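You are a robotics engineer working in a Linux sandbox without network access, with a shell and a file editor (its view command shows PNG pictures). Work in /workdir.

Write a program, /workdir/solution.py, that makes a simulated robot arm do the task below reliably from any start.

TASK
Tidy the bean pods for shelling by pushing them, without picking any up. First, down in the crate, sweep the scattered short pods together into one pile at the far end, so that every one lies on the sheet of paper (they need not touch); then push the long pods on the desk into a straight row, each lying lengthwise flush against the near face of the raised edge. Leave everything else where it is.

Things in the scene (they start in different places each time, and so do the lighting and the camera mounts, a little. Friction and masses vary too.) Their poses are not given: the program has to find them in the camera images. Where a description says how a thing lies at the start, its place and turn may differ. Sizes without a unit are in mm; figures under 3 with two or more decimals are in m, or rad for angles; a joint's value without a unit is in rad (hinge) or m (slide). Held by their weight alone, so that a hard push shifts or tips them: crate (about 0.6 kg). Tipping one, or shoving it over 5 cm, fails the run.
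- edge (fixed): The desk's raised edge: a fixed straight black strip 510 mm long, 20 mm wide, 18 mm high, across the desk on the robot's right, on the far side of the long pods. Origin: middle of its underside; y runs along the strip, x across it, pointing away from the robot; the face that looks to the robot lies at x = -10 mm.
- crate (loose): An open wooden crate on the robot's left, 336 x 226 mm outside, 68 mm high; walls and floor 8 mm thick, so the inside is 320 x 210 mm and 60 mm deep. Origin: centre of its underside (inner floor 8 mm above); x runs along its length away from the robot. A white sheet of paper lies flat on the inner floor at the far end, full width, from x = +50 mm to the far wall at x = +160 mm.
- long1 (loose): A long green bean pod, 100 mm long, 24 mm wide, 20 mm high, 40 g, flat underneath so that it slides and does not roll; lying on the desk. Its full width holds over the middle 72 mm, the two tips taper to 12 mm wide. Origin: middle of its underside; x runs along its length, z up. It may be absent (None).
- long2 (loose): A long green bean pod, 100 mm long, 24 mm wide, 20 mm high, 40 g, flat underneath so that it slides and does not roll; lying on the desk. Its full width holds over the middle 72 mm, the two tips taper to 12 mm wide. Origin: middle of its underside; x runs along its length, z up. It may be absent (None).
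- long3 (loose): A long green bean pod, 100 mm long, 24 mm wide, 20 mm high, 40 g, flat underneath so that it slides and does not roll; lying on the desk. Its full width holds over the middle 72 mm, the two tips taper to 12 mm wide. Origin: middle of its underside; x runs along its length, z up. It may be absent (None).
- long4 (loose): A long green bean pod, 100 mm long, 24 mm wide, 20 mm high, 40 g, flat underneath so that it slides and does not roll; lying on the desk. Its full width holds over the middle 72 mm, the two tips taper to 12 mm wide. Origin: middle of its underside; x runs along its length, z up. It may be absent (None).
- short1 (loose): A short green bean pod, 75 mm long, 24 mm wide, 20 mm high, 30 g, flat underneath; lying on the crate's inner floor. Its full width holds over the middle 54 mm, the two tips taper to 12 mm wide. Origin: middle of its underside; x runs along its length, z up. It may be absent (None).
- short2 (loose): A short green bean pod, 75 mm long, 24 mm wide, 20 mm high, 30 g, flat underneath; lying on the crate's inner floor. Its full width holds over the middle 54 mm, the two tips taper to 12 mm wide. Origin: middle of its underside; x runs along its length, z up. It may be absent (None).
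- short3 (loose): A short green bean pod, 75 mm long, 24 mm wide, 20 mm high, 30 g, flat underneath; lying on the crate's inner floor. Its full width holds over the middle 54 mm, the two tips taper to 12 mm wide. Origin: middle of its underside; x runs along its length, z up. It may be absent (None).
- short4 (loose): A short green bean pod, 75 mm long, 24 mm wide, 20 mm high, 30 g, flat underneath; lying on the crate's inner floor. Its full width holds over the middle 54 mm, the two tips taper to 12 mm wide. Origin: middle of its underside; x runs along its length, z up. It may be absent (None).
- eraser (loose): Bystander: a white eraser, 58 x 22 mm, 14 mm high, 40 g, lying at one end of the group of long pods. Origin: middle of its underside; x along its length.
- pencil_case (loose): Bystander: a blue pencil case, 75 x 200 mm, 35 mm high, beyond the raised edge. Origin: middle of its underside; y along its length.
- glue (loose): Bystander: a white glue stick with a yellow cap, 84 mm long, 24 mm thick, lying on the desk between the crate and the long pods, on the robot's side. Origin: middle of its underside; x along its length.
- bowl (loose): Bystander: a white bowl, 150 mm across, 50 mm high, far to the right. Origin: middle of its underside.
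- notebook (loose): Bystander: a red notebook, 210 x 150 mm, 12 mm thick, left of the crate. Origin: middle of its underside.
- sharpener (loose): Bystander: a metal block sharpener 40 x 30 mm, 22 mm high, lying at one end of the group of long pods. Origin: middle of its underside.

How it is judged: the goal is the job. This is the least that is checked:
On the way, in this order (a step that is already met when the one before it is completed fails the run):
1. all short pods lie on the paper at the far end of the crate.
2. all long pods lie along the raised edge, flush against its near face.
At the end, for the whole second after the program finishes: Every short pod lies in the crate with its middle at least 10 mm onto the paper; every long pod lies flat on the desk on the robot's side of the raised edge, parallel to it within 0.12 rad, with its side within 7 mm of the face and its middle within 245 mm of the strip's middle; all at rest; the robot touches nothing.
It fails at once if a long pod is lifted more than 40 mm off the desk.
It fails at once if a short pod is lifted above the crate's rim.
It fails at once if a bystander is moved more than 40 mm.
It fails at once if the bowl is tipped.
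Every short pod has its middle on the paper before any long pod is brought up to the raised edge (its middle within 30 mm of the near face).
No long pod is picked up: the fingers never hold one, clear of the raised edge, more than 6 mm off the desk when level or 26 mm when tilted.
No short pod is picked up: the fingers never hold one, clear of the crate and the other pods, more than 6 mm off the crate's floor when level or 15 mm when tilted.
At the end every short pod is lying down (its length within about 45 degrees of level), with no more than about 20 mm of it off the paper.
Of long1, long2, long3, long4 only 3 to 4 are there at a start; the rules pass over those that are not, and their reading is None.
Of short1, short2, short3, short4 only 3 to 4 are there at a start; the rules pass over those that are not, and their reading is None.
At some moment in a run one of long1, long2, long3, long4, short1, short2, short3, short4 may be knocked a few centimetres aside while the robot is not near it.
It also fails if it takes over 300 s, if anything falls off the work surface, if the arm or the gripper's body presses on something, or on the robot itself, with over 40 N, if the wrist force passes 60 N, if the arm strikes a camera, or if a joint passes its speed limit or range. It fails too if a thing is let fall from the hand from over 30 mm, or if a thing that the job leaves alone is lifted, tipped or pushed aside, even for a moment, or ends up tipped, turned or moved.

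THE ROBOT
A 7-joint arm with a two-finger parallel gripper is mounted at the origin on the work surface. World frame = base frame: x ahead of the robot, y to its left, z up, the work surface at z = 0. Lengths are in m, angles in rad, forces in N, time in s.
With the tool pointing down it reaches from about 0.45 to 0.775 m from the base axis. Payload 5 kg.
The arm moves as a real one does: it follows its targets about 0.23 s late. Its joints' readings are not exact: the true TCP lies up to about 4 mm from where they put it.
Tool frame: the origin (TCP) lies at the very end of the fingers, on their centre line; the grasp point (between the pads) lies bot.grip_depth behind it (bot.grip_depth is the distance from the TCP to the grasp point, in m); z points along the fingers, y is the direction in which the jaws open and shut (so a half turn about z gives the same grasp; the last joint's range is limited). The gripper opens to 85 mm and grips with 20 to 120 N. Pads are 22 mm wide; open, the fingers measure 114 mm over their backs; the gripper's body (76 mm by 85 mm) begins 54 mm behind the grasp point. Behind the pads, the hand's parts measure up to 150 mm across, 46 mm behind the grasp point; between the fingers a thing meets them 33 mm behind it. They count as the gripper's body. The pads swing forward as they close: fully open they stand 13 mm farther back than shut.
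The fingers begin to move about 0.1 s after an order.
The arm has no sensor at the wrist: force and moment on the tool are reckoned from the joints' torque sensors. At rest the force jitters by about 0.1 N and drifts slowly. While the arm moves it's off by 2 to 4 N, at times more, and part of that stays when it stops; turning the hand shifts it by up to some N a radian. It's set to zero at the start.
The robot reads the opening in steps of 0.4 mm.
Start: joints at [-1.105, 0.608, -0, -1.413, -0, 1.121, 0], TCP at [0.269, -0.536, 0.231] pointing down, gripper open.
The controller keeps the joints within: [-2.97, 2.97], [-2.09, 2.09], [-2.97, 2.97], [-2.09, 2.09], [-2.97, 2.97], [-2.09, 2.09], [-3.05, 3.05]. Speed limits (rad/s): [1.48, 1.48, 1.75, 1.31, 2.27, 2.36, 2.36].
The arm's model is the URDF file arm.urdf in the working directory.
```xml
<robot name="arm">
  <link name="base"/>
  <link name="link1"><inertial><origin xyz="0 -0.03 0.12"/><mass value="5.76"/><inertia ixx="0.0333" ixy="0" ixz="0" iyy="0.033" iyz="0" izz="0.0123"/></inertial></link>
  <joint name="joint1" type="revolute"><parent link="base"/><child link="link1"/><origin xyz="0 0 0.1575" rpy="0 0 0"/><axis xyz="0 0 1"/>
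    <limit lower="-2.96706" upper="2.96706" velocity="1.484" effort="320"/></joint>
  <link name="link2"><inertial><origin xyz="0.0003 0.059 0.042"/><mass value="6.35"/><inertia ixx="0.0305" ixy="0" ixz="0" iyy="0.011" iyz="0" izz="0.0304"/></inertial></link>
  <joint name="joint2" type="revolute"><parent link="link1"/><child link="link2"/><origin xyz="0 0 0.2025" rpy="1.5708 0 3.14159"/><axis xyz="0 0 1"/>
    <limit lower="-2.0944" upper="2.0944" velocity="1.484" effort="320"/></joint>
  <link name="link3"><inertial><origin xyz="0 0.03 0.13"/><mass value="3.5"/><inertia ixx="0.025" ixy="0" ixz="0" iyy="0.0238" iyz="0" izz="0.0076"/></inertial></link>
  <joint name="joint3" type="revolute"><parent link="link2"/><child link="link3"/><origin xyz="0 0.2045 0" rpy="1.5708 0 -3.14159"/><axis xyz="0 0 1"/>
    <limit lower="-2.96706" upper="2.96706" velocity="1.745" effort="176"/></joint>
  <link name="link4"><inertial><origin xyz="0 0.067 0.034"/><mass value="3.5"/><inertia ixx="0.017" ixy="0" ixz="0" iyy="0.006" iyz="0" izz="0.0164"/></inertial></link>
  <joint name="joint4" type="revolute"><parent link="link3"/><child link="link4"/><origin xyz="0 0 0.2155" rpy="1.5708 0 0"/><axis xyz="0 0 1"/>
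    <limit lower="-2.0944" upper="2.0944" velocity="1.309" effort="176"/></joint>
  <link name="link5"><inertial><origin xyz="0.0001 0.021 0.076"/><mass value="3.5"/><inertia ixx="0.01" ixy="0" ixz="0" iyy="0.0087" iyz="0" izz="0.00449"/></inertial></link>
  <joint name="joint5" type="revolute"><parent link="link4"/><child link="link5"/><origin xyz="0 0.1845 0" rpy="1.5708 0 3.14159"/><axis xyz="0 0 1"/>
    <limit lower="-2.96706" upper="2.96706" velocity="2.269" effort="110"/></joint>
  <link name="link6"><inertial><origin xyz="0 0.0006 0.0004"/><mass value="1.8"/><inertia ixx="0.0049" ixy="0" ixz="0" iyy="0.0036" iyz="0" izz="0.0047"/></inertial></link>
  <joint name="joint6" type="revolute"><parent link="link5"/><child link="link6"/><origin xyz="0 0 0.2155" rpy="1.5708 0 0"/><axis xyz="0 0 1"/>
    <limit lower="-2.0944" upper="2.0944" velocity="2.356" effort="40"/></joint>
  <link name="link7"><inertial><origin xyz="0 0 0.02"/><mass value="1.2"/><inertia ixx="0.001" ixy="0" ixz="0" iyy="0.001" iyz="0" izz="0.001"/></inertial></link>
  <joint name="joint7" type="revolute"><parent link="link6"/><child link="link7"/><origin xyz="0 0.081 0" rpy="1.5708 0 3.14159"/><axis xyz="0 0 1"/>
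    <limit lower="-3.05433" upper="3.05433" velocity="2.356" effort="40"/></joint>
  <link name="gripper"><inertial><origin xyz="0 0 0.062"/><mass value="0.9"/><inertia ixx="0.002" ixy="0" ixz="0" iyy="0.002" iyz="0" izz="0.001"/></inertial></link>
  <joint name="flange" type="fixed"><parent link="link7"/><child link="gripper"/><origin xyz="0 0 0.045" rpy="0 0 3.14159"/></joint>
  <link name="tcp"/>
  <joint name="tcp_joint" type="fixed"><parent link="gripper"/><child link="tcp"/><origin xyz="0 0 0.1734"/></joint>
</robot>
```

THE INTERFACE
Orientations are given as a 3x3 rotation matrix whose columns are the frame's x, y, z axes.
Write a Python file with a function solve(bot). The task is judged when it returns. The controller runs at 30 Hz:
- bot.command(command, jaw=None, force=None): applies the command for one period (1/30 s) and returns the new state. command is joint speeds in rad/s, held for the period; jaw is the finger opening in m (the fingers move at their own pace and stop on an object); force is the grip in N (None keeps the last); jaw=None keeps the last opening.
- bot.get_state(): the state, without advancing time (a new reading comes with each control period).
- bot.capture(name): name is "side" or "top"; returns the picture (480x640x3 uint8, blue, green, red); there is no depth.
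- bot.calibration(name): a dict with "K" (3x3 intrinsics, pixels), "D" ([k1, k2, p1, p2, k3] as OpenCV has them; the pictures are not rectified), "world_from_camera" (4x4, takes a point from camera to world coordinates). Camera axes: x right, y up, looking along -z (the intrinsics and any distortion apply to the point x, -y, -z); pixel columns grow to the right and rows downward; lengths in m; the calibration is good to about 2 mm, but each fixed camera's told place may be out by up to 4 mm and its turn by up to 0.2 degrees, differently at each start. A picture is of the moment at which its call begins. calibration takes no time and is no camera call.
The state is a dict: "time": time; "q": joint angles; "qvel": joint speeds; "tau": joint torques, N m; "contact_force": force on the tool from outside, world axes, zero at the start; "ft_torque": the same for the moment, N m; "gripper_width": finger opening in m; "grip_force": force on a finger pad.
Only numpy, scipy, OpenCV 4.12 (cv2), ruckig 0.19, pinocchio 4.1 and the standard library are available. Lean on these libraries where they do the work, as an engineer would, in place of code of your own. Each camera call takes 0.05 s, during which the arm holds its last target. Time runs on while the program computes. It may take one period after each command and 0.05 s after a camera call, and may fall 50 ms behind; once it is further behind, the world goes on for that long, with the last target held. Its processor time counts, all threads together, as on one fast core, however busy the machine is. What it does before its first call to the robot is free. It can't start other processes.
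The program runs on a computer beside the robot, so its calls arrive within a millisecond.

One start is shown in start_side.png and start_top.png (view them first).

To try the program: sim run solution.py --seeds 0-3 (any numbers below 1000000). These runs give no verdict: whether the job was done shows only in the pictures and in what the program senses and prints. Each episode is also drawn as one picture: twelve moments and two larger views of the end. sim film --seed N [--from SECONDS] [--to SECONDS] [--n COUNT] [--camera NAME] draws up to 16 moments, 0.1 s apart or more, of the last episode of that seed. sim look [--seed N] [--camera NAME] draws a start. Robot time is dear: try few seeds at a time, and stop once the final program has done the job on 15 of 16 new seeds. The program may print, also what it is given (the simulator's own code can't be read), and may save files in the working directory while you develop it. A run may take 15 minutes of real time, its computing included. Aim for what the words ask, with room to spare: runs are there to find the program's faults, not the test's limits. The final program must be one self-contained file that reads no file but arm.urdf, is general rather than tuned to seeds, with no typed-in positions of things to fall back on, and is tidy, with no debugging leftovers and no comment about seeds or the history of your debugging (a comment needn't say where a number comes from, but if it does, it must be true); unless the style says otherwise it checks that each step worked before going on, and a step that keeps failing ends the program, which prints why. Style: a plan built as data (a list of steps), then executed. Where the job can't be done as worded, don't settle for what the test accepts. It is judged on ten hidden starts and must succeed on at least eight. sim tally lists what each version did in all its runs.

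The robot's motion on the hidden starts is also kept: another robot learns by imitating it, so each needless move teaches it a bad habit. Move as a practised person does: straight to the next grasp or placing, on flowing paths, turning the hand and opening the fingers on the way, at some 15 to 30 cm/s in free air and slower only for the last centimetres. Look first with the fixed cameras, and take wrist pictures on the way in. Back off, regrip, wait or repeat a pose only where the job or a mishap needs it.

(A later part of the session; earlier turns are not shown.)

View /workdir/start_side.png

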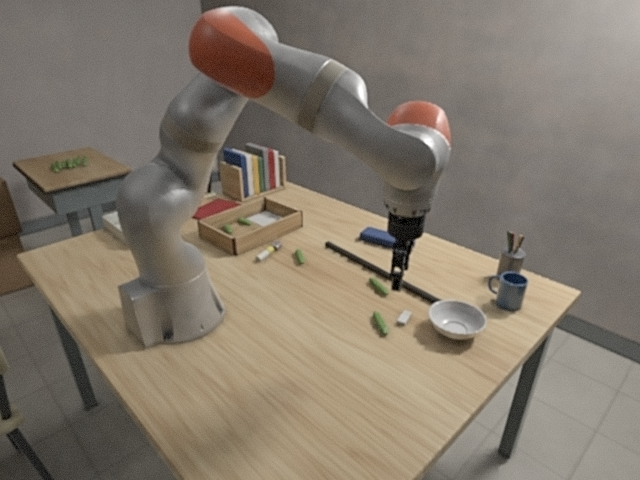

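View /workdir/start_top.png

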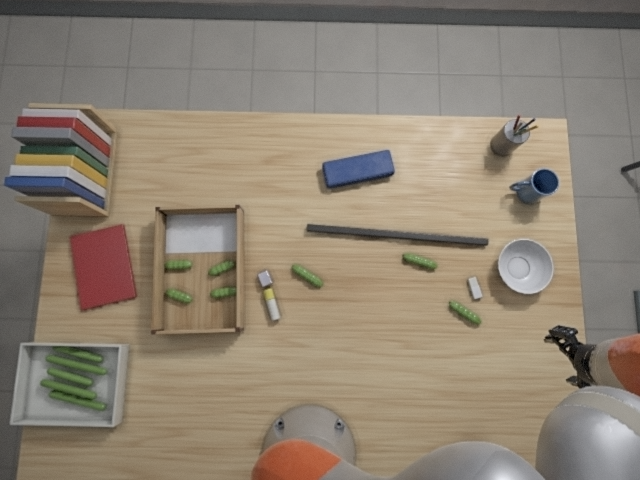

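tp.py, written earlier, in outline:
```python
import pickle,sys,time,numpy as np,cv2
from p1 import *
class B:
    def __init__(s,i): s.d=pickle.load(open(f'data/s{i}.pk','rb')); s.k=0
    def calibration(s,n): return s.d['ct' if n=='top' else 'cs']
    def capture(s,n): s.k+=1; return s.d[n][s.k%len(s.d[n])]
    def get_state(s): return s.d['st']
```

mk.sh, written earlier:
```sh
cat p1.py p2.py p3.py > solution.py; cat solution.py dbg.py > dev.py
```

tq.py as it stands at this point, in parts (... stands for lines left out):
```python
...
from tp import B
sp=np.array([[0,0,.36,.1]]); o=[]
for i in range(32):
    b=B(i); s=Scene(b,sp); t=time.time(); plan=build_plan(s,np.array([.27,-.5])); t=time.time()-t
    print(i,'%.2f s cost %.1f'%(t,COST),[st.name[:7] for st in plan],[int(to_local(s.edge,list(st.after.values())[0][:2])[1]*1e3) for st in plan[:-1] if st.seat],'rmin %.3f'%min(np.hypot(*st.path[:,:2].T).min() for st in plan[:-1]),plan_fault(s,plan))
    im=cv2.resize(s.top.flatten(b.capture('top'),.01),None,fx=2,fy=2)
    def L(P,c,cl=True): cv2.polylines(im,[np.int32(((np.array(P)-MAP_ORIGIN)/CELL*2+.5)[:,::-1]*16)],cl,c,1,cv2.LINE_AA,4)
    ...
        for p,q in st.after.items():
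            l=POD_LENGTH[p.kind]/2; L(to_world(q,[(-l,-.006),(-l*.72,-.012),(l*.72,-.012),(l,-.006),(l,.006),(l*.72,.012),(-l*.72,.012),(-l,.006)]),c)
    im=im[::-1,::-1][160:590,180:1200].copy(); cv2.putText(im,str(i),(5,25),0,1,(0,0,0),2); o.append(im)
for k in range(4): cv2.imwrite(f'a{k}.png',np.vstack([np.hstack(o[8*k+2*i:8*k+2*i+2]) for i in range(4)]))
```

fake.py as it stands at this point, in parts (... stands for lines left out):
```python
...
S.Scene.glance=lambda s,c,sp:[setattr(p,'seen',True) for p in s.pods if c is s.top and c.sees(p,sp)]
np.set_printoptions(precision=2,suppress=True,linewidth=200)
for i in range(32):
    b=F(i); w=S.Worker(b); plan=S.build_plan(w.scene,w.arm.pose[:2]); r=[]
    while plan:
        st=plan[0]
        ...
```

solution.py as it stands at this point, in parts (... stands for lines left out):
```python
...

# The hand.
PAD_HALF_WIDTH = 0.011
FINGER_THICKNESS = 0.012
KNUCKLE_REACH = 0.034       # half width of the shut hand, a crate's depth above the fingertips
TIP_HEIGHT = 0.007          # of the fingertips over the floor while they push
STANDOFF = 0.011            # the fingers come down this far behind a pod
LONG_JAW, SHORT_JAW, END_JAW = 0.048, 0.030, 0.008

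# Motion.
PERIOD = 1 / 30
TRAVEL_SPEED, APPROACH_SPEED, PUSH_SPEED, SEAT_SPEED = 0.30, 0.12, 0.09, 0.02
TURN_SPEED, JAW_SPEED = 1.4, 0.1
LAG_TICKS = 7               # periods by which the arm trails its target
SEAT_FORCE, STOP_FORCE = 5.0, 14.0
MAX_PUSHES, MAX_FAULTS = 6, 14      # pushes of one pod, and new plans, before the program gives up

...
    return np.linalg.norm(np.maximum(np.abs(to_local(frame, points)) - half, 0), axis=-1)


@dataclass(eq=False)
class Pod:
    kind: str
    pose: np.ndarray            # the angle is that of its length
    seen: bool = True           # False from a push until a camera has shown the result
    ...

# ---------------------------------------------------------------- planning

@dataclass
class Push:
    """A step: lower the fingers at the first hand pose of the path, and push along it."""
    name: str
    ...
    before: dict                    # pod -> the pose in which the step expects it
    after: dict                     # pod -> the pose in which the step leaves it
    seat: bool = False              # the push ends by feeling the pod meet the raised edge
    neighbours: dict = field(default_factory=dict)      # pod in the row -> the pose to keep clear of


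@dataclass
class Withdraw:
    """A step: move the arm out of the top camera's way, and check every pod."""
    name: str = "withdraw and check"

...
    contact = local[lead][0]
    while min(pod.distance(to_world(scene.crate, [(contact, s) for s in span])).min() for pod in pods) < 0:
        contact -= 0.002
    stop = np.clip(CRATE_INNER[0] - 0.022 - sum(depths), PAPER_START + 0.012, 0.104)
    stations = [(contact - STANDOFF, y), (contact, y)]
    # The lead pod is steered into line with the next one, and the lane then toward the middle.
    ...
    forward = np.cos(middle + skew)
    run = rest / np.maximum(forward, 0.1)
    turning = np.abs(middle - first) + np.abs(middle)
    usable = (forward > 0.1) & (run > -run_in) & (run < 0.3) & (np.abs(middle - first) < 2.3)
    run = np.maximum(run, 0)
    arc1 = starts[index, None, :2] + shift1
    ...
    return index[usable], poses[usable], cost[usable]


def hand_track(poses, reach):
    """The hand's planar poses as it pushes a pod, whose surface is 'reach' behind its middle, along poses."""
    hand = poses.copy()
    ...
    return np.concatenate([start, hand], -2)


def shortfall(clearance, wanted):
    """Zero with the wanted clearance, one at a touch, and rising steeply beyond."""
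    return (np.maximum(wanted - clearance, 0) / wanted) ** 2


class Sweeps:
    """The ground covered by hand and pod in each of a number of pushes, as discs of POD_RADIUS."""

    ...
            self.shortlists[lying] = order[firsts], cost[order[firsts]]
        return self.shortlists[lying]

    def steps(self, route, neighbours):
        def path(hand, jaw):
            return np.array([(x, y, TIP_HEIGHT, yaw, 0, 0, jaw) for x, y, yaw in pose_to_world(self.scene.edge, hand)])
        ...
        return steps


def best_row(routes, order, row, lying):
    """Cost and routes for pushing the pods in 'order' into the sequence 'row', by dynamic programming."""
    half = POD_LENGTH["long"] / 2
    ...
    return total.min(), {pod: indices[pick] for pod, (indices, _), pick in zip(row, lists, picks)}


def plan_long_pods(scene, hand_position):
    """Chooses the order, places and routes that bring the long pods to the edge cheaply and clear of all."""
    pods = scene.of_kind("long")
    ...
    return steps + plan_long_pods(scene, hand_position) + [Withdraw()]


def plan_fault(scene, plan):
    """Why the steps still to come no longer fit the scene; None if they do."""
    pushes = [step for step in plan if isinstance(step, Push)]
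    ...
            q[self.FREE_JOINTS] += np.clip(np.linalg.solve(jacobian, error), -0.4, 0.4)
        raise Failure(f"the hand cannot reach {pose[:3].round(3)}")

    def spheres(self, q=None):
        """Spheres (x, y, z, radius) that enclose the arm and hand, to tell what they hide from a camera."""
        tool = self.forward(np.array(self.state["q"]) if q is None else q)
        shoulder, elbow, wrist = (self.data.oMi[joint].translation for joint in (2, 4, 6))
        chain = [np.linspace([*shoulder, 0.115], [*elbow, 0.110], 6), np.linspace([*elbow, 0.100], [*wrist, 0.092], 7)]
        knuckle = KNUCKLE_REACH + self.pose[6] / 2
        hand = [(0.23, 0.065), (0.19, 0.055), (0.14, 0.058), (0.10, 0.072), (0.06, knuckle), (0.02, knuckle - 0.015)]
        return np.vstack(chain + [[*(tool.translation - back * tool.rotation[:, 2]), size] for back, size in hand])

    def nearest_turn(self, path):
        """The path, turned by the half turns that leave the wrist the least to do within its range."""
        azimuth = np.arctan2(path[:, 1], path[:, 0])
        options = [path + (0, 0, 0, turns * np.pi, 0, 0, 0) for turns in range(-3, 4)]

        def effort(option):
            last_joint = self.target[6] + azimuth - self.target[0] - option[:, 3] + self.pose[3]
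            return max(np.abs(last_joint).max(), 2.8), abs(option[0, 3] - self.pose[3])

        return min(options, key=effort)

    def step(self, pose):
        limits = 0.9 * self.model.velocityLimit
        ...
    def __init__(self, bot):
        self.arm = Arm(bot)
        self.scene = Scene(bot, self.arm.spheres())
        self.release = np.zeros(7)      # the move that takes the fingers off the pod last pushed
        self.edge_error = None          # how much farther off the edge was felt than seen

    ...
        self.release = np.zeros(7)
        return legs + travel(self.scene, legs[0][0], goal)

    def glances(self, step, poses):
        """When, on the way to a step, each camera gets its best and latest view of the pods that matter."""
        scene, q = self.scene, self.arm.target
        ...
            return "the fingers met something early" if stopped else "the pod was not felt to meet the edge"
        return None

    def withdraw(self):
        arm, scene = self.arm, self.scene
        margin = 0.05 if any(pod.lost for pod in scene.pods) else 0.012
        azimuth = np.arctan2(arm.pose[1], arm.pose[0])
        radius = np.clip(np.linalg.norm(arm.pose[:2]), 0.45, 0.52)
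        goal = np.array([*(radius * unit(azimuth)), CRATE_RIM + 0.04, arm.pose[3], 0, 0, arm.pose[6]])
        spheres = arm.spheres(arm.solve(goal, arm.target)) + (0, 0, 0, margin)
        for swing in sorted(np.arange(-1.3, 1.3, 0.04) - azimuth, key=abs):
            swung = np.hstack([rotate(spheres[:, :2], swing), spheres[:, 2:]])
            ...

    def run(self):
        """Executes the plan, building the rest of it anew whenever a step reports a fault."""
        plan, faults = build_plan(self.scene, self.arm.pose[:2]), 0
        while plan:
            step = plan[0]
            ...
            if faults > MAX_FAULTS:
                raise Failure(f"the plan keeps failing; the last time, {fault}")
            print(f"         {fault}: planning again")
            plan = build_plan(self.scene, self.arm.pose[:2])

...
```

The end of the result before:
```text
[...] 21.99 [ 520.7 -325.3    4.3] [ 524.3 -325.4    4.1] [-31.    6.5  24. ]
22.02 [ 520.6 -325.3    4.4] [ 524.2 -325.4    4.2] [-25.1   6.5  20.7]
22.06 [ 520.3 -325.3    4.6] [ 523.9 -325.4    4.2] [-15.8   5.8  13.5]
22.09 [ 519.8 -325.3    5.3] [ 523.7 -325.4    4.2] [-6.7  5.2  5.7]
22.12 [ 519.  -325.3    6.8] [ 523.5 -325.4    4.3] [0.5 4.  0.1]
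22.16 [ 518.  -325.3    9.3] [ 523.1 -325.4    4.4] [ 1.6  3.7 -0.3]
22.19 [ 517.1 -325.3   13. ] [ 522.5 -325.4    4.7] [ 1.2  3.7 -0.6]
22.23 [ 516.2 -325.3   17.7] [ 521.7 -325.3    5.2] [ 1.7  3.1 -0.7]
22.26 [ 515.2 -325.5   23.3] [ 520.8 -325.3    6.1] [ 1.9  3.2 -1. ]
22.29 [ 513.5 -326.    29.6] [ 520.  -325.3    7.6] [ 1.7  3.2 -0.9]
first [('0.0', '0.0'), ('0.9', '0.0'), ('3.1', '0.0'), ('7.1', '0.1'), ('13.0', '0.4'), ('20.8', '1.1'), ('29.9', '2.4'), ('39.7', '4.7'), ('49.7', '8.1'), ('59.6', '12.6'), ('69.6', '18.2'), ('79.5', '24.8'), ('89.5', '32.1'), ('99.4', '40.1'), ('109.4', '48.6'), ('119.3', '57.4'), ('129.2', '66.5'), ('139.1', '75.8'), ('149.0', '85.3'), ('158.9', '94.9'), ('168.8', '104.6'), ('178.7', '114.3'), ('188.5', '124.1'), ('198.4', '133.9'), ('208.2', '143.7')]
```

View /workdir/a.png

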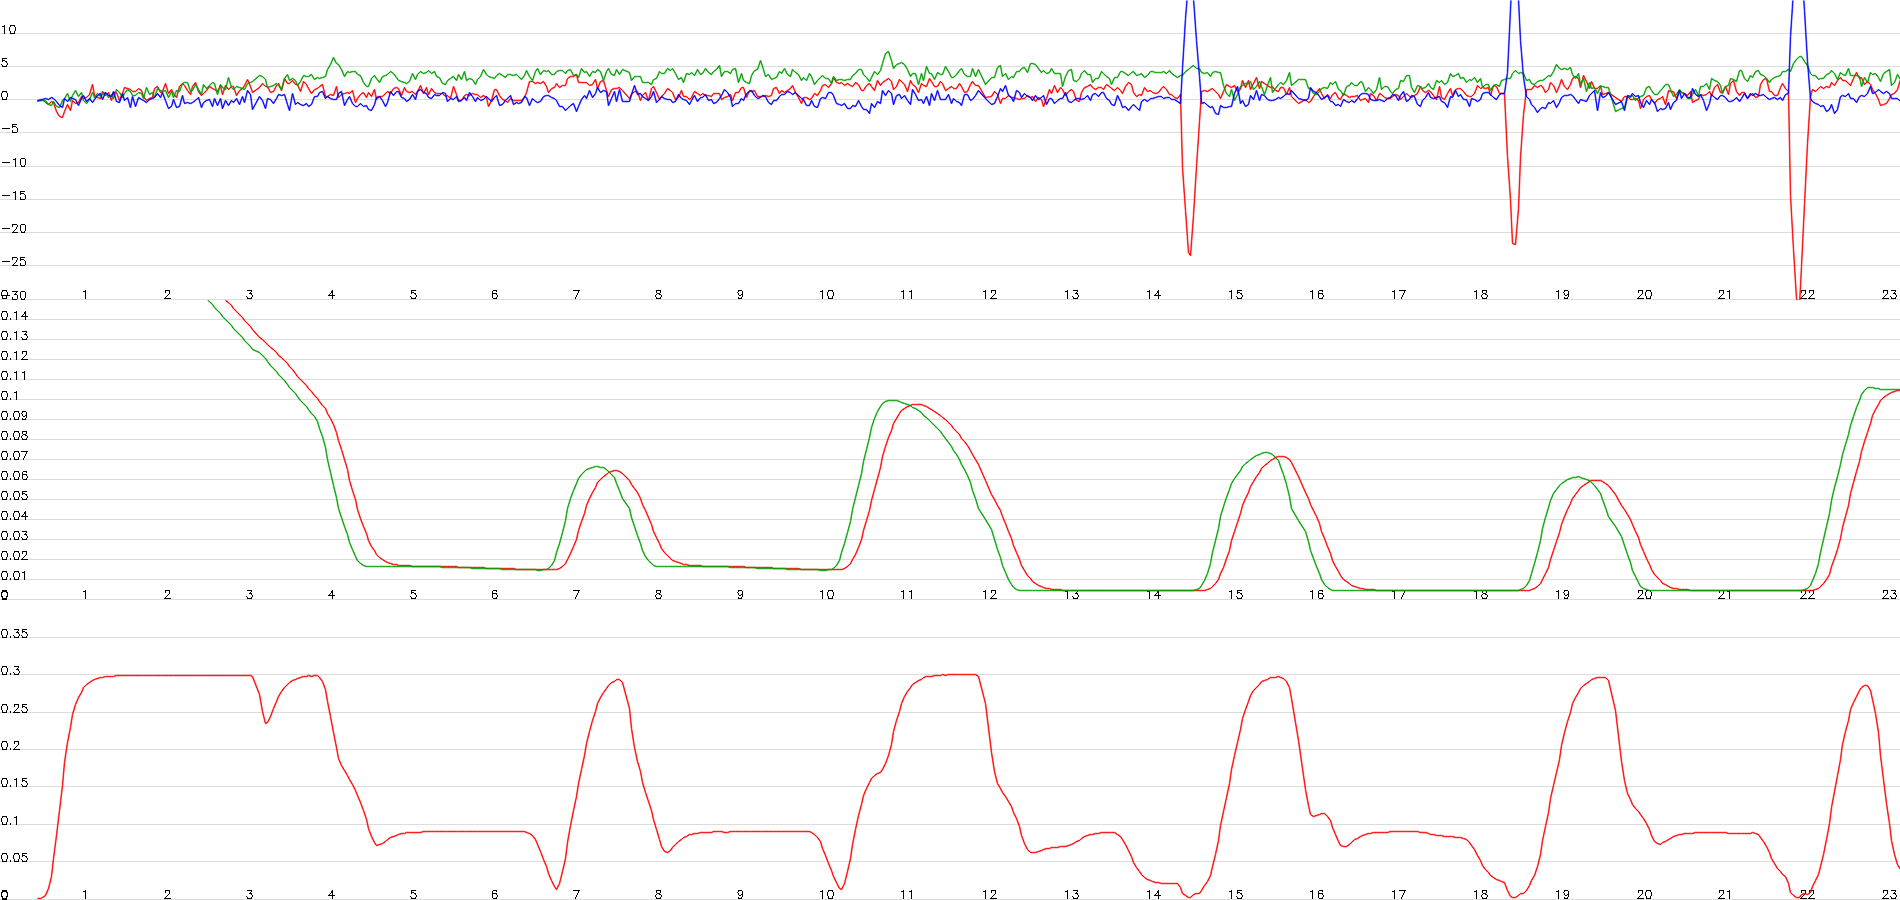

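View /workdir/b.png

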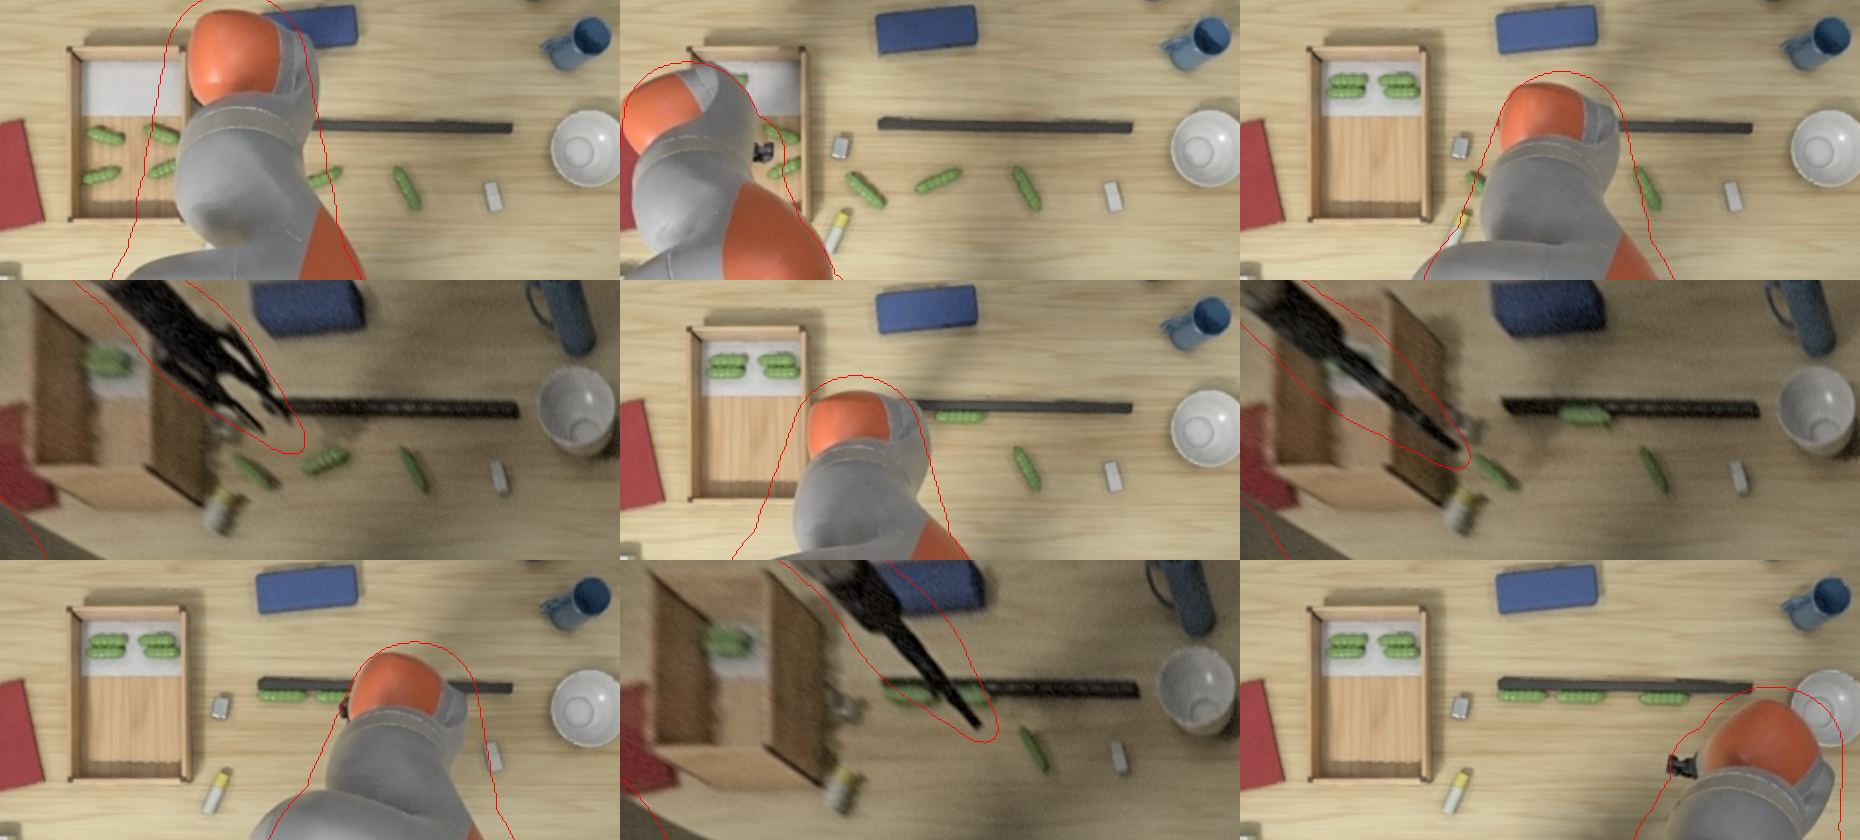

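```bash
cd /workdir; python - <<'E'
def sub(s,a,b,new):
    i=s.index(a); j=s.index(b,i); return s[:i]+new+s[j:]
def rep(s,a,b):
    assert a in s,a
    return s.replace(a,b)
s=open('p1.py').read()
s=rep(s,"TIP_HEIGHT = 0.007 ","TIP_HEIGHT = 0.008 ")
s=rep(s,"STANDOFF = 0.011 ","STANDOFF = 0.012 ")
s=rep(s,"FINGER_THICKNESS = 0.012\n","FINGER_THICKNESS = 0.012\nFINGER_RADIUS = 0.007       # of the two discs that stand for a fingertip\n")
s=rep(s,"TRAVEL_SPEED, APPROACH_SPEED, PUSH_SPEED, SEAT_SPEED = 0.30, 0.12, 0.09, 0.02","TRAVEL_SPEED, APPROACH_SPEED, PUSH_SPEED = 0.28, 0.12, 0.09\nCAREFUL_SPEED, SEAT_SPEED = 0.035, 0.011        # slow enough to stop on a touch")
s=rep(s,"SEAT_FORCE, STOP_FORCE = 5.0, 14.0","SEAT_FORCE, STOP_FORCE = 4.5, 9.0")
open('p1.py','w').write(s)

s=open('p2.py').read()
s=rep(s,"CRATE_INNER[0] - 0.022 - sum","CRATE_INNER[0] - 0.018 - sum").replace("0.012, 0.104)","0.012, 0.108)")
s=rep(s,"""    neighbours: dict""","""    tight: bool = False             # there is little room where the fingers come down
    neighbours: dict""")
s=sub(s,"def hand_track","def shortfall",'''def hand_track(poses, reach, standoff=STANDOFF):
    """The hand's planar poses as it comes up to a pod and pushes it, from 'reach' behind its middle."""
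    hand = poses.copy()
    hand[..., :2] -= reach * unit(poses[..., 2])
    start = hand[..., :1, :].copy()
    start[..., :2] -= standoff * unit(start[..., 2])
    return np.concatenate([start, hand], -2)


@dataclass
class Stroke:
    """Planar poses, in the edge's frame, of a long pod and of the hand that pushes it; or a batch of such."""
    pod: np.ndarray         # the angle is square to the pod's length
    hand: np.ndarray
    jaw: float


def side_stroke(poses):
    return Stroke(poses, hand_track(poses, POD_RADIUS + PAD_HALF_WIDTH), LONG_JAW)


def shifts(pose):
    """Straight pushes that could free a long pod or bring it nearer its place; each a list of alternatives."""
    def track(heading, skew, distance):
        points = pose[:2] + np.linspace(0, distance, 5)[:, None] * unit(heading + skew)
        return np.column_stack([points, np.full(5, heading)])

    for heading, distance in itertools.product(pose[2] + np.array([0, np.pi]), (0.025, 0.05, 0.08)):
        poses = track(heading, 0, distance)
        yield [Stroke(poses + (0, 0, np.pi / 2), hand_track(poses, POD_LENGTH["long"] / 2 + PAD_HALF_WIDTH), END_JAW)]
    for heading, skew, distance in itertools.product(pose[2] + np.array([-1, 1]) * np.pi / 2,
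                                                     (-0.45, 0, 0.45), (0.03, 0.06)):
        poses = track(heading, skew, distance)
        # In a narrow gap the open fingers stand astride the pod, and the flat of the rear one pushes.
        astride = hand_track(poses, POD_RADIUS - LONG_JAW / 2, 0.009) + (0, 0, np.pi / 2)
        astride[:, :2] -= POD_RADIUS * np.tan(skew) * unit(heading + np.pi / 2)
        yield [side_stroke(poses), Stroke(poses, astride, LONG_JAW)]


''')
s=sub(s,"class Sweeps","def best_row",'''class Footprints:
    """The ground that hand and pod cover in each of a batch of strokes, as the centres of discs."""

    def __init__(self, scene, stroke):
        self.scene = scene
        half = POD_LENGTH["long"] / 2 - POD_RADIUS
        finger, knuckle = (stroke.jaw + FINGER_THICKNESS) / 2, stroke.jaw / 2 + KNUCKLE_REACH - POD_RADIUS
        self.pod = self.discs(stroke.pod, [(0, y) for y in np.linspace(-half, half, 5)])
        self.fingers = self.discs(stroke.hand, list(itertools.product((-0.005, 0.005), (-finger, finger))))
        self.knuckles = self.discs(stroke.hand, [(0, -knuckle), (0, knuckle)])
        self.hand = self.discs(stroke.hand, [(0, 0)])

    @staticmethod
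    def discs(poses, offsets):
        poses = poses.reshape(-1, poses.shape[-2], 1, 3).astype(np.float32)
        return (poses[..., :2] + rotate(np.float32(offsets), poses[..., 2])).reshape(len(poses), -1, 2)

    def fixed_cost(self):
        """The penalty for coming near bystanders, the raised edge, or the inner limit of the arm's reach."""
        def distance(layer, points):
            return look_up(layer, to_world(self.scene.edge.astype(np.float32), points))

        pod = distance(self.scene.bystander_distance, self.pod) - POD_RADIUS
        hand = np.minimum(distance(self.scene.bystander_distance, self.fingers).min(1) - FINGER_RADIUS,
                          distance(self.scene.tall_distance, self.knuckles).min(1) - POD_RADIUS - 0.003)
        reach = np.linalg.norm(self.hand - to_local(self.scene.edge, np.zeros(2)), axis=-1).min(1)
        return (40 * shortfall(pod.min(1), np.clip(pod[:, :5].min(1), 0.004, 0.018)) + 40 * shortfall(hand, 0.016)
                + 10 * shortfall(-FINGER_RADIUS - self.fingers[..., 0].max(1), 0.008)
                + 10 * shortfall(0.006 - POD_RADIUS - self.pod[..., 0].max(1), 0.005)
                + shortfall(reach - 0.38, 0.04))

    def pod_cost(self, other):
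        """The penalty for coming near another long pod where it lies now."""
        other = Pod("long", pose_to_local(self.scene.edge, other.pose).astype(np.float32))
        pod, fingers = other.distance(self.pod) - POD_RADIUS, other.distance(self.fingers) - FINGER_RADIUS
        return (3 * shortfall(pod.min(1), np.clip(pod[:, :5].min(1), 0.004, 0.010))
                + 3 * shortfall(fingers.min(1), 0.010) + 12 * shortfall(fingers[:, :4].min(1), 0.012))

    def row_extent(self):
        """How far along the edge each stroke reaches, within the strip of desk that the finished row takes up."""
        points = np.hstack([self.pod, self.fingers])
        aside = np.maximum(-POD_RADIUS - points[..., 0], 0) / (2 * POD_RADIUS + 0.006)
        reach = POD_RADIUS * (2 * np.sqrt(np.maximum(1 - aside ** 2, 0)) - 1)
        return (np.where(aside < 1, points[..., 1] - reach, np.inf).min(1),
                np.where(aside < 1, points[..., 1] + reach, -np.inf).max(1))


class Routes:
    """The ways to bring one long pod to the edge: a curved push, if need be after a straight shift."""

    def __init__(self, scene, pod, with_shifts):
        self.scene, self.pod = scene, pod
        self.others = [other for other in scene.of_kind("long") if other is not pod]
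        pose = pose_to_local(scene.edge, pod.pose)
        self.shifts, ends, costs = [None], [pose + (0, 0, np.pi / 2)], [np.zeros(1 + len(self.others))]
        for alternatives in shifts(pose) if with_shifts else []:
            penalties = [self.penalties(Footprints(scene, stroke))[0] for stroke in alternatives]
            best = np.argmin([penalty.sum() + 2 * rank for rank, penalty in enumerate(penalties)])
            stroke, cost = alternatives[best], penalties[best]
            cost[0] += SHIFT_COST + 2 * best + 20 * np.linalg.norm(stroke.pod[-1, :2] - pose[:2])
            if cost[0] < 60:
                self.shifts.append(stroke)
                ends.append(stroke.pod[-1])
                costs.append(cost)
        starts = np.array([(x, y, wrap(angle + side)) for x, y, angle in ends for side in (0, np.pi)])
        index, poses, cost = curves_to_edge(starts)
        overhang = np.abs(poses[:, -1, 1]) + POD_LENGTH["long"] / 2 - EDGE_LENGTH / 2
        kept = overhang < 0.015
        self.shift, self.poses, self.place = index[kept] // 2, poses[kept], poses[kept, -1, 1]
        if kept.any():
            footprints = Footprints(scene, side_stroke(self.poses))
            self.costs = self.penalties(footprints) + np.array(costs)[self.shift]
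            self.costs[:, 0] += cost[kept] + 2 * shortfall(-overhang[kept], 0.006)
            self.low, self.high = footprints.row_extent()
        self.shortlists = {}

    def penalties(self, footprints):
        """For each stroke, the penalty from fixed things and then that from each of the other pods."""
        return np.column_stack([footprints.fixed_cost()] + [footprints.pod_cost(other) for other in self.others])

    def shortlist(self, lying):
        """The cheapest route to each place along the edge, and its cost, with some pods still lying about."""
        if lying not in self.shortlists:
            cost = self.costs @ [1, *(other in lying for other in self.others)]
            order = np.argsort(cost)
            _, firsts = np.unique(np.rint(self.place[order] / 0.005), return_index=True)
            self.shortlists[lying] = order[firsts], cost[order[firsts]]
        return self.shortlists[lying]

    def steps(self, route, lying, neighbours):
        def step(name, stroke, **options):
            edge = self.scene.edge
            path = np.array([(x, y, TIP_HEIGHT, yaw, 0, 0, stroke.jaw) for x, y, yaw in pose_to_world(edge, stroke.hand)])
            before, after = ({self.pod: pose_to_world(edge, stroke.pod[k]) + (0, 0, np.pi / 2)} for k in (0, -1))
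            fingers = to_world(edge, Footprints(self.scene, stroke).fingers[0, :4])
            room = np.min([look_up(self.scene.bystander_distance, fingers)] + [pod.distance(fingers) for pod in lying])
            return Push(name, path, before, after, tight=room < FINGER_RADIUS + 0.010 or options.pop("tight"), **options)

        shift = self.shifts[self.shift[route]]
        steps = [step("shift a long pod", shift, tight=shift.astride)] if shift else []
        return steps + [step("push a long pod to the edge", side_stroke(self.poses[route]), tight=False,
                             seat=True, neighbours=neighbours)]


''')
s=sub(s,"    def steps(self, route","def best_row",'''    def step(self, name, stroke, lying):
        edge = self.scene.edge
        path = np.array([(x, y, TIP_HEIGHT, yaw, 0, 0, stroke.jaw) for x, y, yaw in pose_to_world(edge, stroke.hand)])
        before, after = (pose_to_world(edge, stroke.pod[k]) + (0, 0, np.pi / 2) for k in (0, -1))
        fingers = to_world(edge, Footprints(self.scene, stroke).fingers[0, :4])
        room = np.min([look_up(self.scene.bystander_distance, fingers)]
                      + [pod.distance(fingers) for pod in [Pod("long", before), *lying]]) - FINGER_RADIUS
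        return Push(name, path, {self.pod: before}, {self.pod: after}, tight=room < 0.009)

    def steps(self, route, lying, neighbours):
        shift = self.shifts[self.shift[route]]
        push = self.step("push a long pod to the edge", side_stroke(self.poses[route]), lying)
        push.seat, push.neighbours = True, neighbours
        return [self.step("shift a long pod", shift, lying), push] if shift else [push]


''')
s=sub(s,"def plan_long_pods","def plan_fault",'''def row_plans(scene, waiting, hand_position, with_shifts):
    """The few cheapest choices of order, places and routes for the long pods, each as (cost, steps)."""
    placed = frozenset(scene.of_kind("long")) - frozenset(waiting)
    routes = {pod: Routes(scene, pod, with_shifts) for pod in waiting}
    if not all(len(routes[pod].place) for pod in waiting):
        return []
    along = {pod: to_local(scene.edge, pod.pose[:2])[1] for pod in waiting}
    rows = [row for row in itertools.permutations(waiting)
            if all(along[a] < along[b] + 0.1 for a, b in itertools.combinations(row, 2))]
    options = []
    for order in itertools.permutations(waiting):
        stops = np.array([hand_position] + [pod.pose[:2] for pod in order])
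        travel_time = np.linalg.norm(np.diff(stops, axis=0), axis=1).sum() / TRAVEL_SPEED
        cost, choice = min((best_row(routes, order, row, placed) for row in rows), key=lambda best: best[0])
        options.append((cost + travel_time, order, choice))
    plans = []
    for cost, order, choice in sorted(options, key=lambda option: option[0])[:6]:
        steps, neighbours = [], {pod: pod.pose for pod in placed}
        for k, pod in enumerate(order):
            steps += routes[pod].steps(choice[pod], [*placed, *order[k + 1:]], dict(neighbours))
            neighbours.update(steps[-1].after)
        plans.append((cost, steps))
    return plans


def plan_long_pods(scene, arm, sweeps):
    """Pushes for the long pods that are not in the row, to follow the given sweeps in the crate."""
    waiting = [pod for pod in scene.of_kind("long") if not scene.in_place(pod)]
    if not waiting:
        return []
    hand_position = (sweeps[-1].path[-1] if sweeps else arm.pose)[:2]
    plans = row_plans(scene, waiting, hand_position, with_shifts=False)
    if not plans or plans[0][0] > 2 * len(waiting) + SHIFT_COST:
        plans = row_plans(scene, waiting, hand_position, with_shifts=True)
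    if not plans or plans[0][0] > HOPELESS_COST:
        raise Failure("a long pod lies where it cannot be pushed without disturbing other things")
    swept = [Pod("short", pose) for sweep in sweeps for pose in sweep.after.values()]

    def total_cost(plan):
        """It saves a detour if the swept pods can be checked from where the first long pod is pushed."""
        cost, steps = plan
        spheres = arm.spheres_at(steps[0].path[0] + (0, 0, 0.04, 0, 0, 0, 0)) + (0, 0, 0, 0.008)
        return cost + (0 if all(scene.top.sees(pod, spheres) for pod in swept) else SHIFT_COST)

    return min(plans, key=total_cost)[1]


def build_plan(scene, arm):
    """The list of steps that finishes the job from the scene as it is now known."""
    if any(pod.lost for pod in scene.pods):
        return [Withdraw("move aside to see the pods")]
    sweeps = plan_short_pods(scene)
    return sweeps + plan_long_pods(scene, arm, sweeps) + [Withdraw()]


''')
s=rep(s,"usable = (forward > 0.1)","usable = (np.abs(first) < 2.3) & (forward > 0.1)")
s=rep(s,"""planning

@dataclass""","""planning

# Routes are weighed in seconds of work, to which penalties for risk are added.
SHIFT_COST, HOPELESS_COST = 3.5, 200.0


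@dataclass""")
open('p2.py','w').write(s)

s=open('p3.py').read()
s=sub(s,"    def spheres(self","    def nearest_turn",'''    def spheres(self, q=None):
        """Spheres (x, y, z, radius) that enclose the arm and hand, to tell what they hide from a camera."""
        tool = self.forward(np.array(self.state["q"]) if q is None else q)
        shoulder, elbow, wrist = (self.data.oMi[joint].translation for joint in (2, 4, 6))
        finger = self.pose[6] / 2
        hand = [(0, -0.23, 0.062), (0, -0.19, 0.052), (0, -0.15, 0.048), (0, -0.11, 0.048)]
        for side in (-1, 1):
            hand += [(side * 0.045, -0.095, 0.028), (side * (finger + 0.015), -0.06, 0.025),
                     (side * (finger + 0.006), -0.03, 0.018), (side * (finger + 0.005), -0.01, 0.016)]
        return np.vstack([np.linspace([*shoulder, 0.110], [*elbow, 0.105], 6),
                          np.linspace([*elbow, 0.095], [*wrist, 0.078], 8),
                          [*(wrist + 0.04 * np.cross(wrist, (0, 0, 1)) / np.linalg.norm(wrist[:2])), 0.06],
                          [[*tool.act(np.array([0, y, z])), radius] for y, z, radius in hand]])

    def spheres_at(self, pose):
        guess = self.target.copy()
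        guess[0] = np.arctan2(pose[1], pose[0])
        return self.spheres(self.solve(self.nearest_turn(pose[None])[0], guess))

''')
s=sub(s,"    def glances(self","    def withdraw(",'''    def glances(self, step, poses, descent):
        """The periods on the way to a step in which to take a picture; and whether one shows its pods."""
        scene, q, views = self.scene, self.arm.target, {}
        for tick in range(LAG_TICKS, descent + LAG_TICKS, 3):
            q = self.arm.solve(poses[tick - LAG_TICKS], q)
            views[tick] = self.arm.spheres(q) + (0, 0, 0, 0.003)

        def last_view(camera, pods, before):
            return next((tick for tick in reversed(views) if tick < before and tick not in chosen
                         and all(camera.sees(pod, views[tick]) for pod in pods)), None)

        chosen = {}
        shorts = scene.of_kind("short")
        camera = scene.side if step.on_desk else scene.top
        for camera in (camera, scene.top):
            if (tick := last_view(camera, step.before, descent)) is not None:
                chosen[tick] = camera
                break
        checked = bool(chosen)
        if step.on_desk:
            unseen = not all(pod.seen for pod in shorts)
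            tick = last_view(scene.top, shorts, descent + LAG_TICKS if unseen else descent)
        else:
            tick = last_view(scene.top, shorts, descent)
        if tick is not None and all(camera is scene.side or abs(tick - other) > 3 for other, camera in chosen.items()):
            chosen[tick] = scene.top
        return chosen, checked

    def stroke(self, step, path, careful):
        """Legs that lower the fingers and push; toward the edge they slow to a speed at which it can be felt."""
        legs = [(path[0], APPROACH_SPEED)]
        if careful:
            legs = [(path[0] + (0, 0, 0.022, 0, 0, 0, 0), APPROACH_SPEED), (path[0] + (0, 0, 0.005, 0, 0, 0, 0), CAREFUL_SPEED)] + legs
        if not step.seat:
            return legs + [(pose, PUSH_SPEED) for pose in path[1:]]
        doubt = 0.007 if self.edge_error is None else 0.003
        poses = np.vstack([np.linspace(a, b, 5)[1:] for a, b in itertools.pairwise(path)])
        speeds = np.clip(SEAT_SPEED + 4.5 * ((path[-1] - poses) @ self.normal - doubt), SEAT_SPEED, PUSH_SPEED)
        return legs + list(zip(poses, speeds)) + [(path[-1] + 0.014 * self.normal, SEAT_SPEED)]

    def push(self, step, plan):
        arm, scene = self.arm, self.scene
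        path = arm.nearest_turn(step.path)
        if step.on_desk and self.edge_error is not None:
            path = path + self.edge_error * self.normal
        approach = self.approach(path[0])
        poses, ticks = timed(arm.pose, approach + self.stroke(step, path, careful=step.tight))
        descent = ticks[len(approach) - 1]
        glances, checked = self.glances(step, poses, descent)
        if not checked:
            poses, _ = timed(arm.pose, approach + self.stroke(step, path, careful=True))

        forces, stopped = [], False
        for tick, pose in enumerate(poses):
            arm.step(pose)
            forces.append(arm.state["contact_force"])
            if tick in glances:
                scene.glance(glances[tick], arm.spheres())
            if step.on_desk and tick == max(glances, default=0):
                for pod in scene.of_kind("short"):      # these must be seen in place before a long pod is pushed
                    pod.lost = pod.lost or not pod.seen
            if (tick in glances or tick == 0 and not glances) and (fault := plan_fault(scene, plan)):
                arm.brake(poses[tick + 1:])
                return fault
            rise = forces[-1] - np.median(forces[-15:], axis=0)
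            depth = (arm.tip() - path[-1, :3]) @ self.normal[:3]
            at_edge = step.seat and tick > descent and abs(depth) < (0.012 if self.edge_error is None else 0.007)
            if tick > descent and np.linalg.norm(rise) > STOP_FORCE or at_edge and -rise @ self.normal[:3] > SEAT_FORCE:
                stopped = True
                for back in (7, 14, 16):        # the target runs ahead of the hand: draw it back at once
                    arm.step(poses[max(tick - back, 0)])
                break

        backward = -self.normal[:2] if step.seat else path[-2, :2] - path[-1, :2]
        self.release[:3] = (*(0.005 * backward / np.linalg.norm(backward)), 0.004)
        worked = stopped and at_edge if step.seat else not stopped
        if worked and step.seat:
            self.edge_error = (self.edge_error or 0.0) + depth
        for pod, pose in step.after.items():
            pod.pose, pod.seen, pod.lost, pod.pushes = pose, False, not worked, pod.pushes + 1
        if not worked:
            return "the fingers met something early" if stopped else "the pod was not felt to meet the edge"
        return None

''')
s=rep(s,"""        self.release = np.zeros(7)      # the""","""        self.normal = np.pad(unit(self.scene.edge[2]), (0, 5))      # a move of the hand square to the edge
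        self.release = np.zeros(7)      # the""")
s=rep(s,"arm.spheres(arm.solve(goal, arm.target))","arm.spheres_at(goal)")
s=s.replace("build_plan(self.scene, self.arm.pose[:2])","build_plan(self.scene, self.arm)")
open('p3.py','w').write(s)
s=open('p2.py').read()
s=rep(s,"""to keep clear of
""","""to keep clear of

    @property
    def on_desk(self):
        return all(pod.kind == "long" for pod in self.before)
""")
open('p2.py','w').write(s)
s=open('tq.py').read()
s=sub(s,"exec(","from tp",'''exec(open('solution.py').read().replace("    swept = [","    global COST; COST=plans[0][0]\\n    swept = ["))\n''')
s=s.replace("build_plan(s,np.array([.27,-.5]))","build_plan(s,Arm(b))").replace("st.name[:7]","st.name[:5]+'!'*getattr(st,'tight',0)")
s=s.replace("for k in range(4): cv2","cv2.imwrite('a.png',np.vstack([np.hstack([o[a],o[b]]) for a,b in [(0,3),(12,22),(23,14),(10,8)]]))\nfor k in range(4): cv2")
open('tq.py','w').write(s)
s=open('fake.py').read().replace("w.arm.pose[:2]); r=","w.arm); r=")
open('fake.py','w').write(s)
E
sh mk.sh; python tq.py; python fake.py | cut -c1-170
```

View /workdir/a.png

```text
0 29.2 [1.1  1.13 0.   2.05 0.2  1.12 2.47] [0.39 0.42 0.   0.81 0.08 0.28 0.61] [ 0.37 -0.37] []
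1 29.0 [1.1  1.09 0.   2.05 0.25 1.12 0.9 ] [0.36 0.4  0.   0.76 0.13 0.22 0.65] [ 0.4  -0.33] []
2 26.6 [1.1  1.17 0.   2.04 0.22 1.12 1.15] [0.34 0.39 0.   0.79 0.15 0.27 0.56] [ 0.38 -0.35] []
3 39.4 [1.1  1.19 0.   2.05 0.35 1.12 1.61] [0.39 0.49 0.   0.81 0.18 0.2  0.73] [ 0.41 -0.32] []
4 28.7 [1.1  1.12 0.   2.05 0.11 1.12 0.63] [0.35 0.43 0.   0.84 0.04 0.26 0.52] [ 0.38 -0.35] []
5 30.7 [1.1  1.08 0.   2.05 0.23 1.12 1.06] [0.36 0.41 0.   0.72 0.15 0.27 0.62] [ 0.43 -0.28] []
6 38.2 [1.1  1.18 0.   1.97 0.2  1.12 1.52] [0.32 0.48 0.   0.9  0.09 0.25 0.66] [ 0.42 -0.3 ] []
7 35.3 [1.1  1.11 0.   1.92 0.19 1.12 2.16] [0.36 0.43 0.   0.8  0.16 0.25 0.77] [ 0.38 -0.35] []
8 38.4 [1.1  1.26 0.   2.03 0.18 1.12 1.17] [0.31 0.48 0.   0.9  0.11 0.23 0.66] [ 0.41 -0.32] []
9 39.2 [1.1  1.2  0.   2.02 0.25 1.12 1.4 ] [0.34 0.49 0.   0.84 0.1  0.27 0.64] [ 0.42 -0.3 ] []
10 38.8 [1.1  1.16 0.   2.05 0.25 1.12 1.73] [0.36 0.48 0.   0.78 0.15 0.24 0.64] [ 0.42 -0.3 ] []
11 33.3 [1.1  1.08 0.   1.98 0.26 1.12 1.11] [0.35 0.42 0.   0.81 0.15 0.25 0.63] [ 0.38 -0.35] []
12 40.0 [1.1  1.05 0.   2.05 0.3  1.12 1.63] [0.37 0.38 0.   0.7  0.15 0.25 0.58] [0.41 0.32] []
13 37.0 [1.1  1.18 0.   2.05 0.23 1.12 1.38] [0.35 0.49 0.   0.81 0.08 0.25 0.59] [ 0.42 -0.3 ] []
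14 38.1 [1.1  1.08 0.   2.05 0.26 1.12 2.76] [0.35 0.42 0.   0.81 0.13 0.27 0.61] [ 0.41 -0.32] []
15 28.4 [1.1  1.13 0.   2.05 0.22 1.12 1.67] [0.36 0.46 0.   0.73 0.1  0.22 0.77] [ 0.38 -0.35] []
16 29.5 [1.1  1.04 0.   1.9  0.2  1.12 2.64] [0.36 0.39 0.   0.69 0.11 0.2  0.59] [ 0.41 -0.32] []
17 29.5 [1.1  1.02 0.   1.99 0.29 1.12 0.66] [0.37 0.42 0.   0.73 0.1  0.25 0.57] [ 0.38 -0.35] []
18 28.9 [1.1  1.06 0.   2.03 0.27 1.12 0.79] [0.37 0.41 0.   0.7  0.1  0.23 0.58] [ 0.38 -0.35] []
19 38.8 [1.1  1.06 0.   2.05 0.2  1.12 1.66] [0.35 0.42 0.   0.8  0.11 0.25 0.63] [ 0.42 -0.3 ] []
20 33.1 [1.1  1.18 0.   1.96 0.23 1.12 2.56] [0.34 0.42 0.   0.81 0.14 0.24 0.57] [ 0.41 -0.32] []
21 26.9 [1.1  1.2  0.   2.05 0.15 1.12 0.87] [0.36 0.44 0.   0.84 0.09 0.25 0.61] [ 0.4  -0.33] []
22 34.5 [1.1  1.09 0.   2.05 0.22 1.12 1.04] [0.38 0.4  0.   0.76 0.13 0.26 0.7 ] [ 0.37 -0.37] []
23 37.8 [1.1  1.09 0.   2.05 0.21 1.12 2.18] [0.34 0.42 0.   0.7  0.1  0.23 0.72] [ 0.37 -0.37] []
24 31.1 [1.1  1.   0.   2.05 0.29 1.12 0.92] [0.37 0.39 0.   0.63 0.22 0.25 0.56] [ 0.38 -0.35] []
25 27.5 [1.1  1.05 0.   2.05 0.26 1.12 1.4 ] [0.37 0.38 0.   0.7  0.18 0.26 0.6 ] [ 0.38 -0.35] []
26 32.9 [1.1  1.07 0.   2.05 0.2  1.12 1.55] [0.35 0.41 0.   0.82 0.08 0.25 0.65] [ 0.4  -0.33] []
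27 29.2 [1.1  1.05 0.   2.05 0.19 1.12 1.98] [0.35 0.39 0.   0.72 0.08 0.22 0.8 ] [ 0.41 -0.32] []
28 29.0 [1.1  1.05 0.   2.04 0.27 1.12 1.09] [0.36 0.4  0.   0.73 0.14 0.23 0.58] [ 0.41 -0.32] []
29 29.4 [1.1  1.05 0.   2.05 0.29 1.12 0.87] [0.38 0.38 0.   0.72 0.11 0.25 0.56] [ 0.38 -0.35] []
30 33.7 [1.1  1.12 0.   2.01 0.25 1.12 1.95] [0.37 0.44 0.   0.69 0.15 0.24 0.76] [ 0.41 -0.32] []
31 32.4 [1.1  1.11 0.   2.05 0.21 1.12 2.79] [0.36 0.4  0.   0.77 0.11 0.25 0.58] [ 0.41 -0.32] []
Traceback (most recent call last):
  File "/workdir/tq.py", line 7, in <module>
    print(i,'%.2f s cost %.1f'%(t,COST),[st.name[:5]+'!'*getattr(st,'tight',0) for st in plan],[int(to_local(s.edge,list(st.after.values())[0][:2])[1]*1e3) for st in plan[:-1] if st.seat],'rmin %.3f'%min(np.hypot(*st.path[:,:2].T).min() for st in plan[:-1]),plan_fault(s,plan))
                                                     ~~~^~~~~~~~~~~~~~~~~~~~~~
TypeError: can't multiply sequence by non-int of type 'numpy.bool'
```

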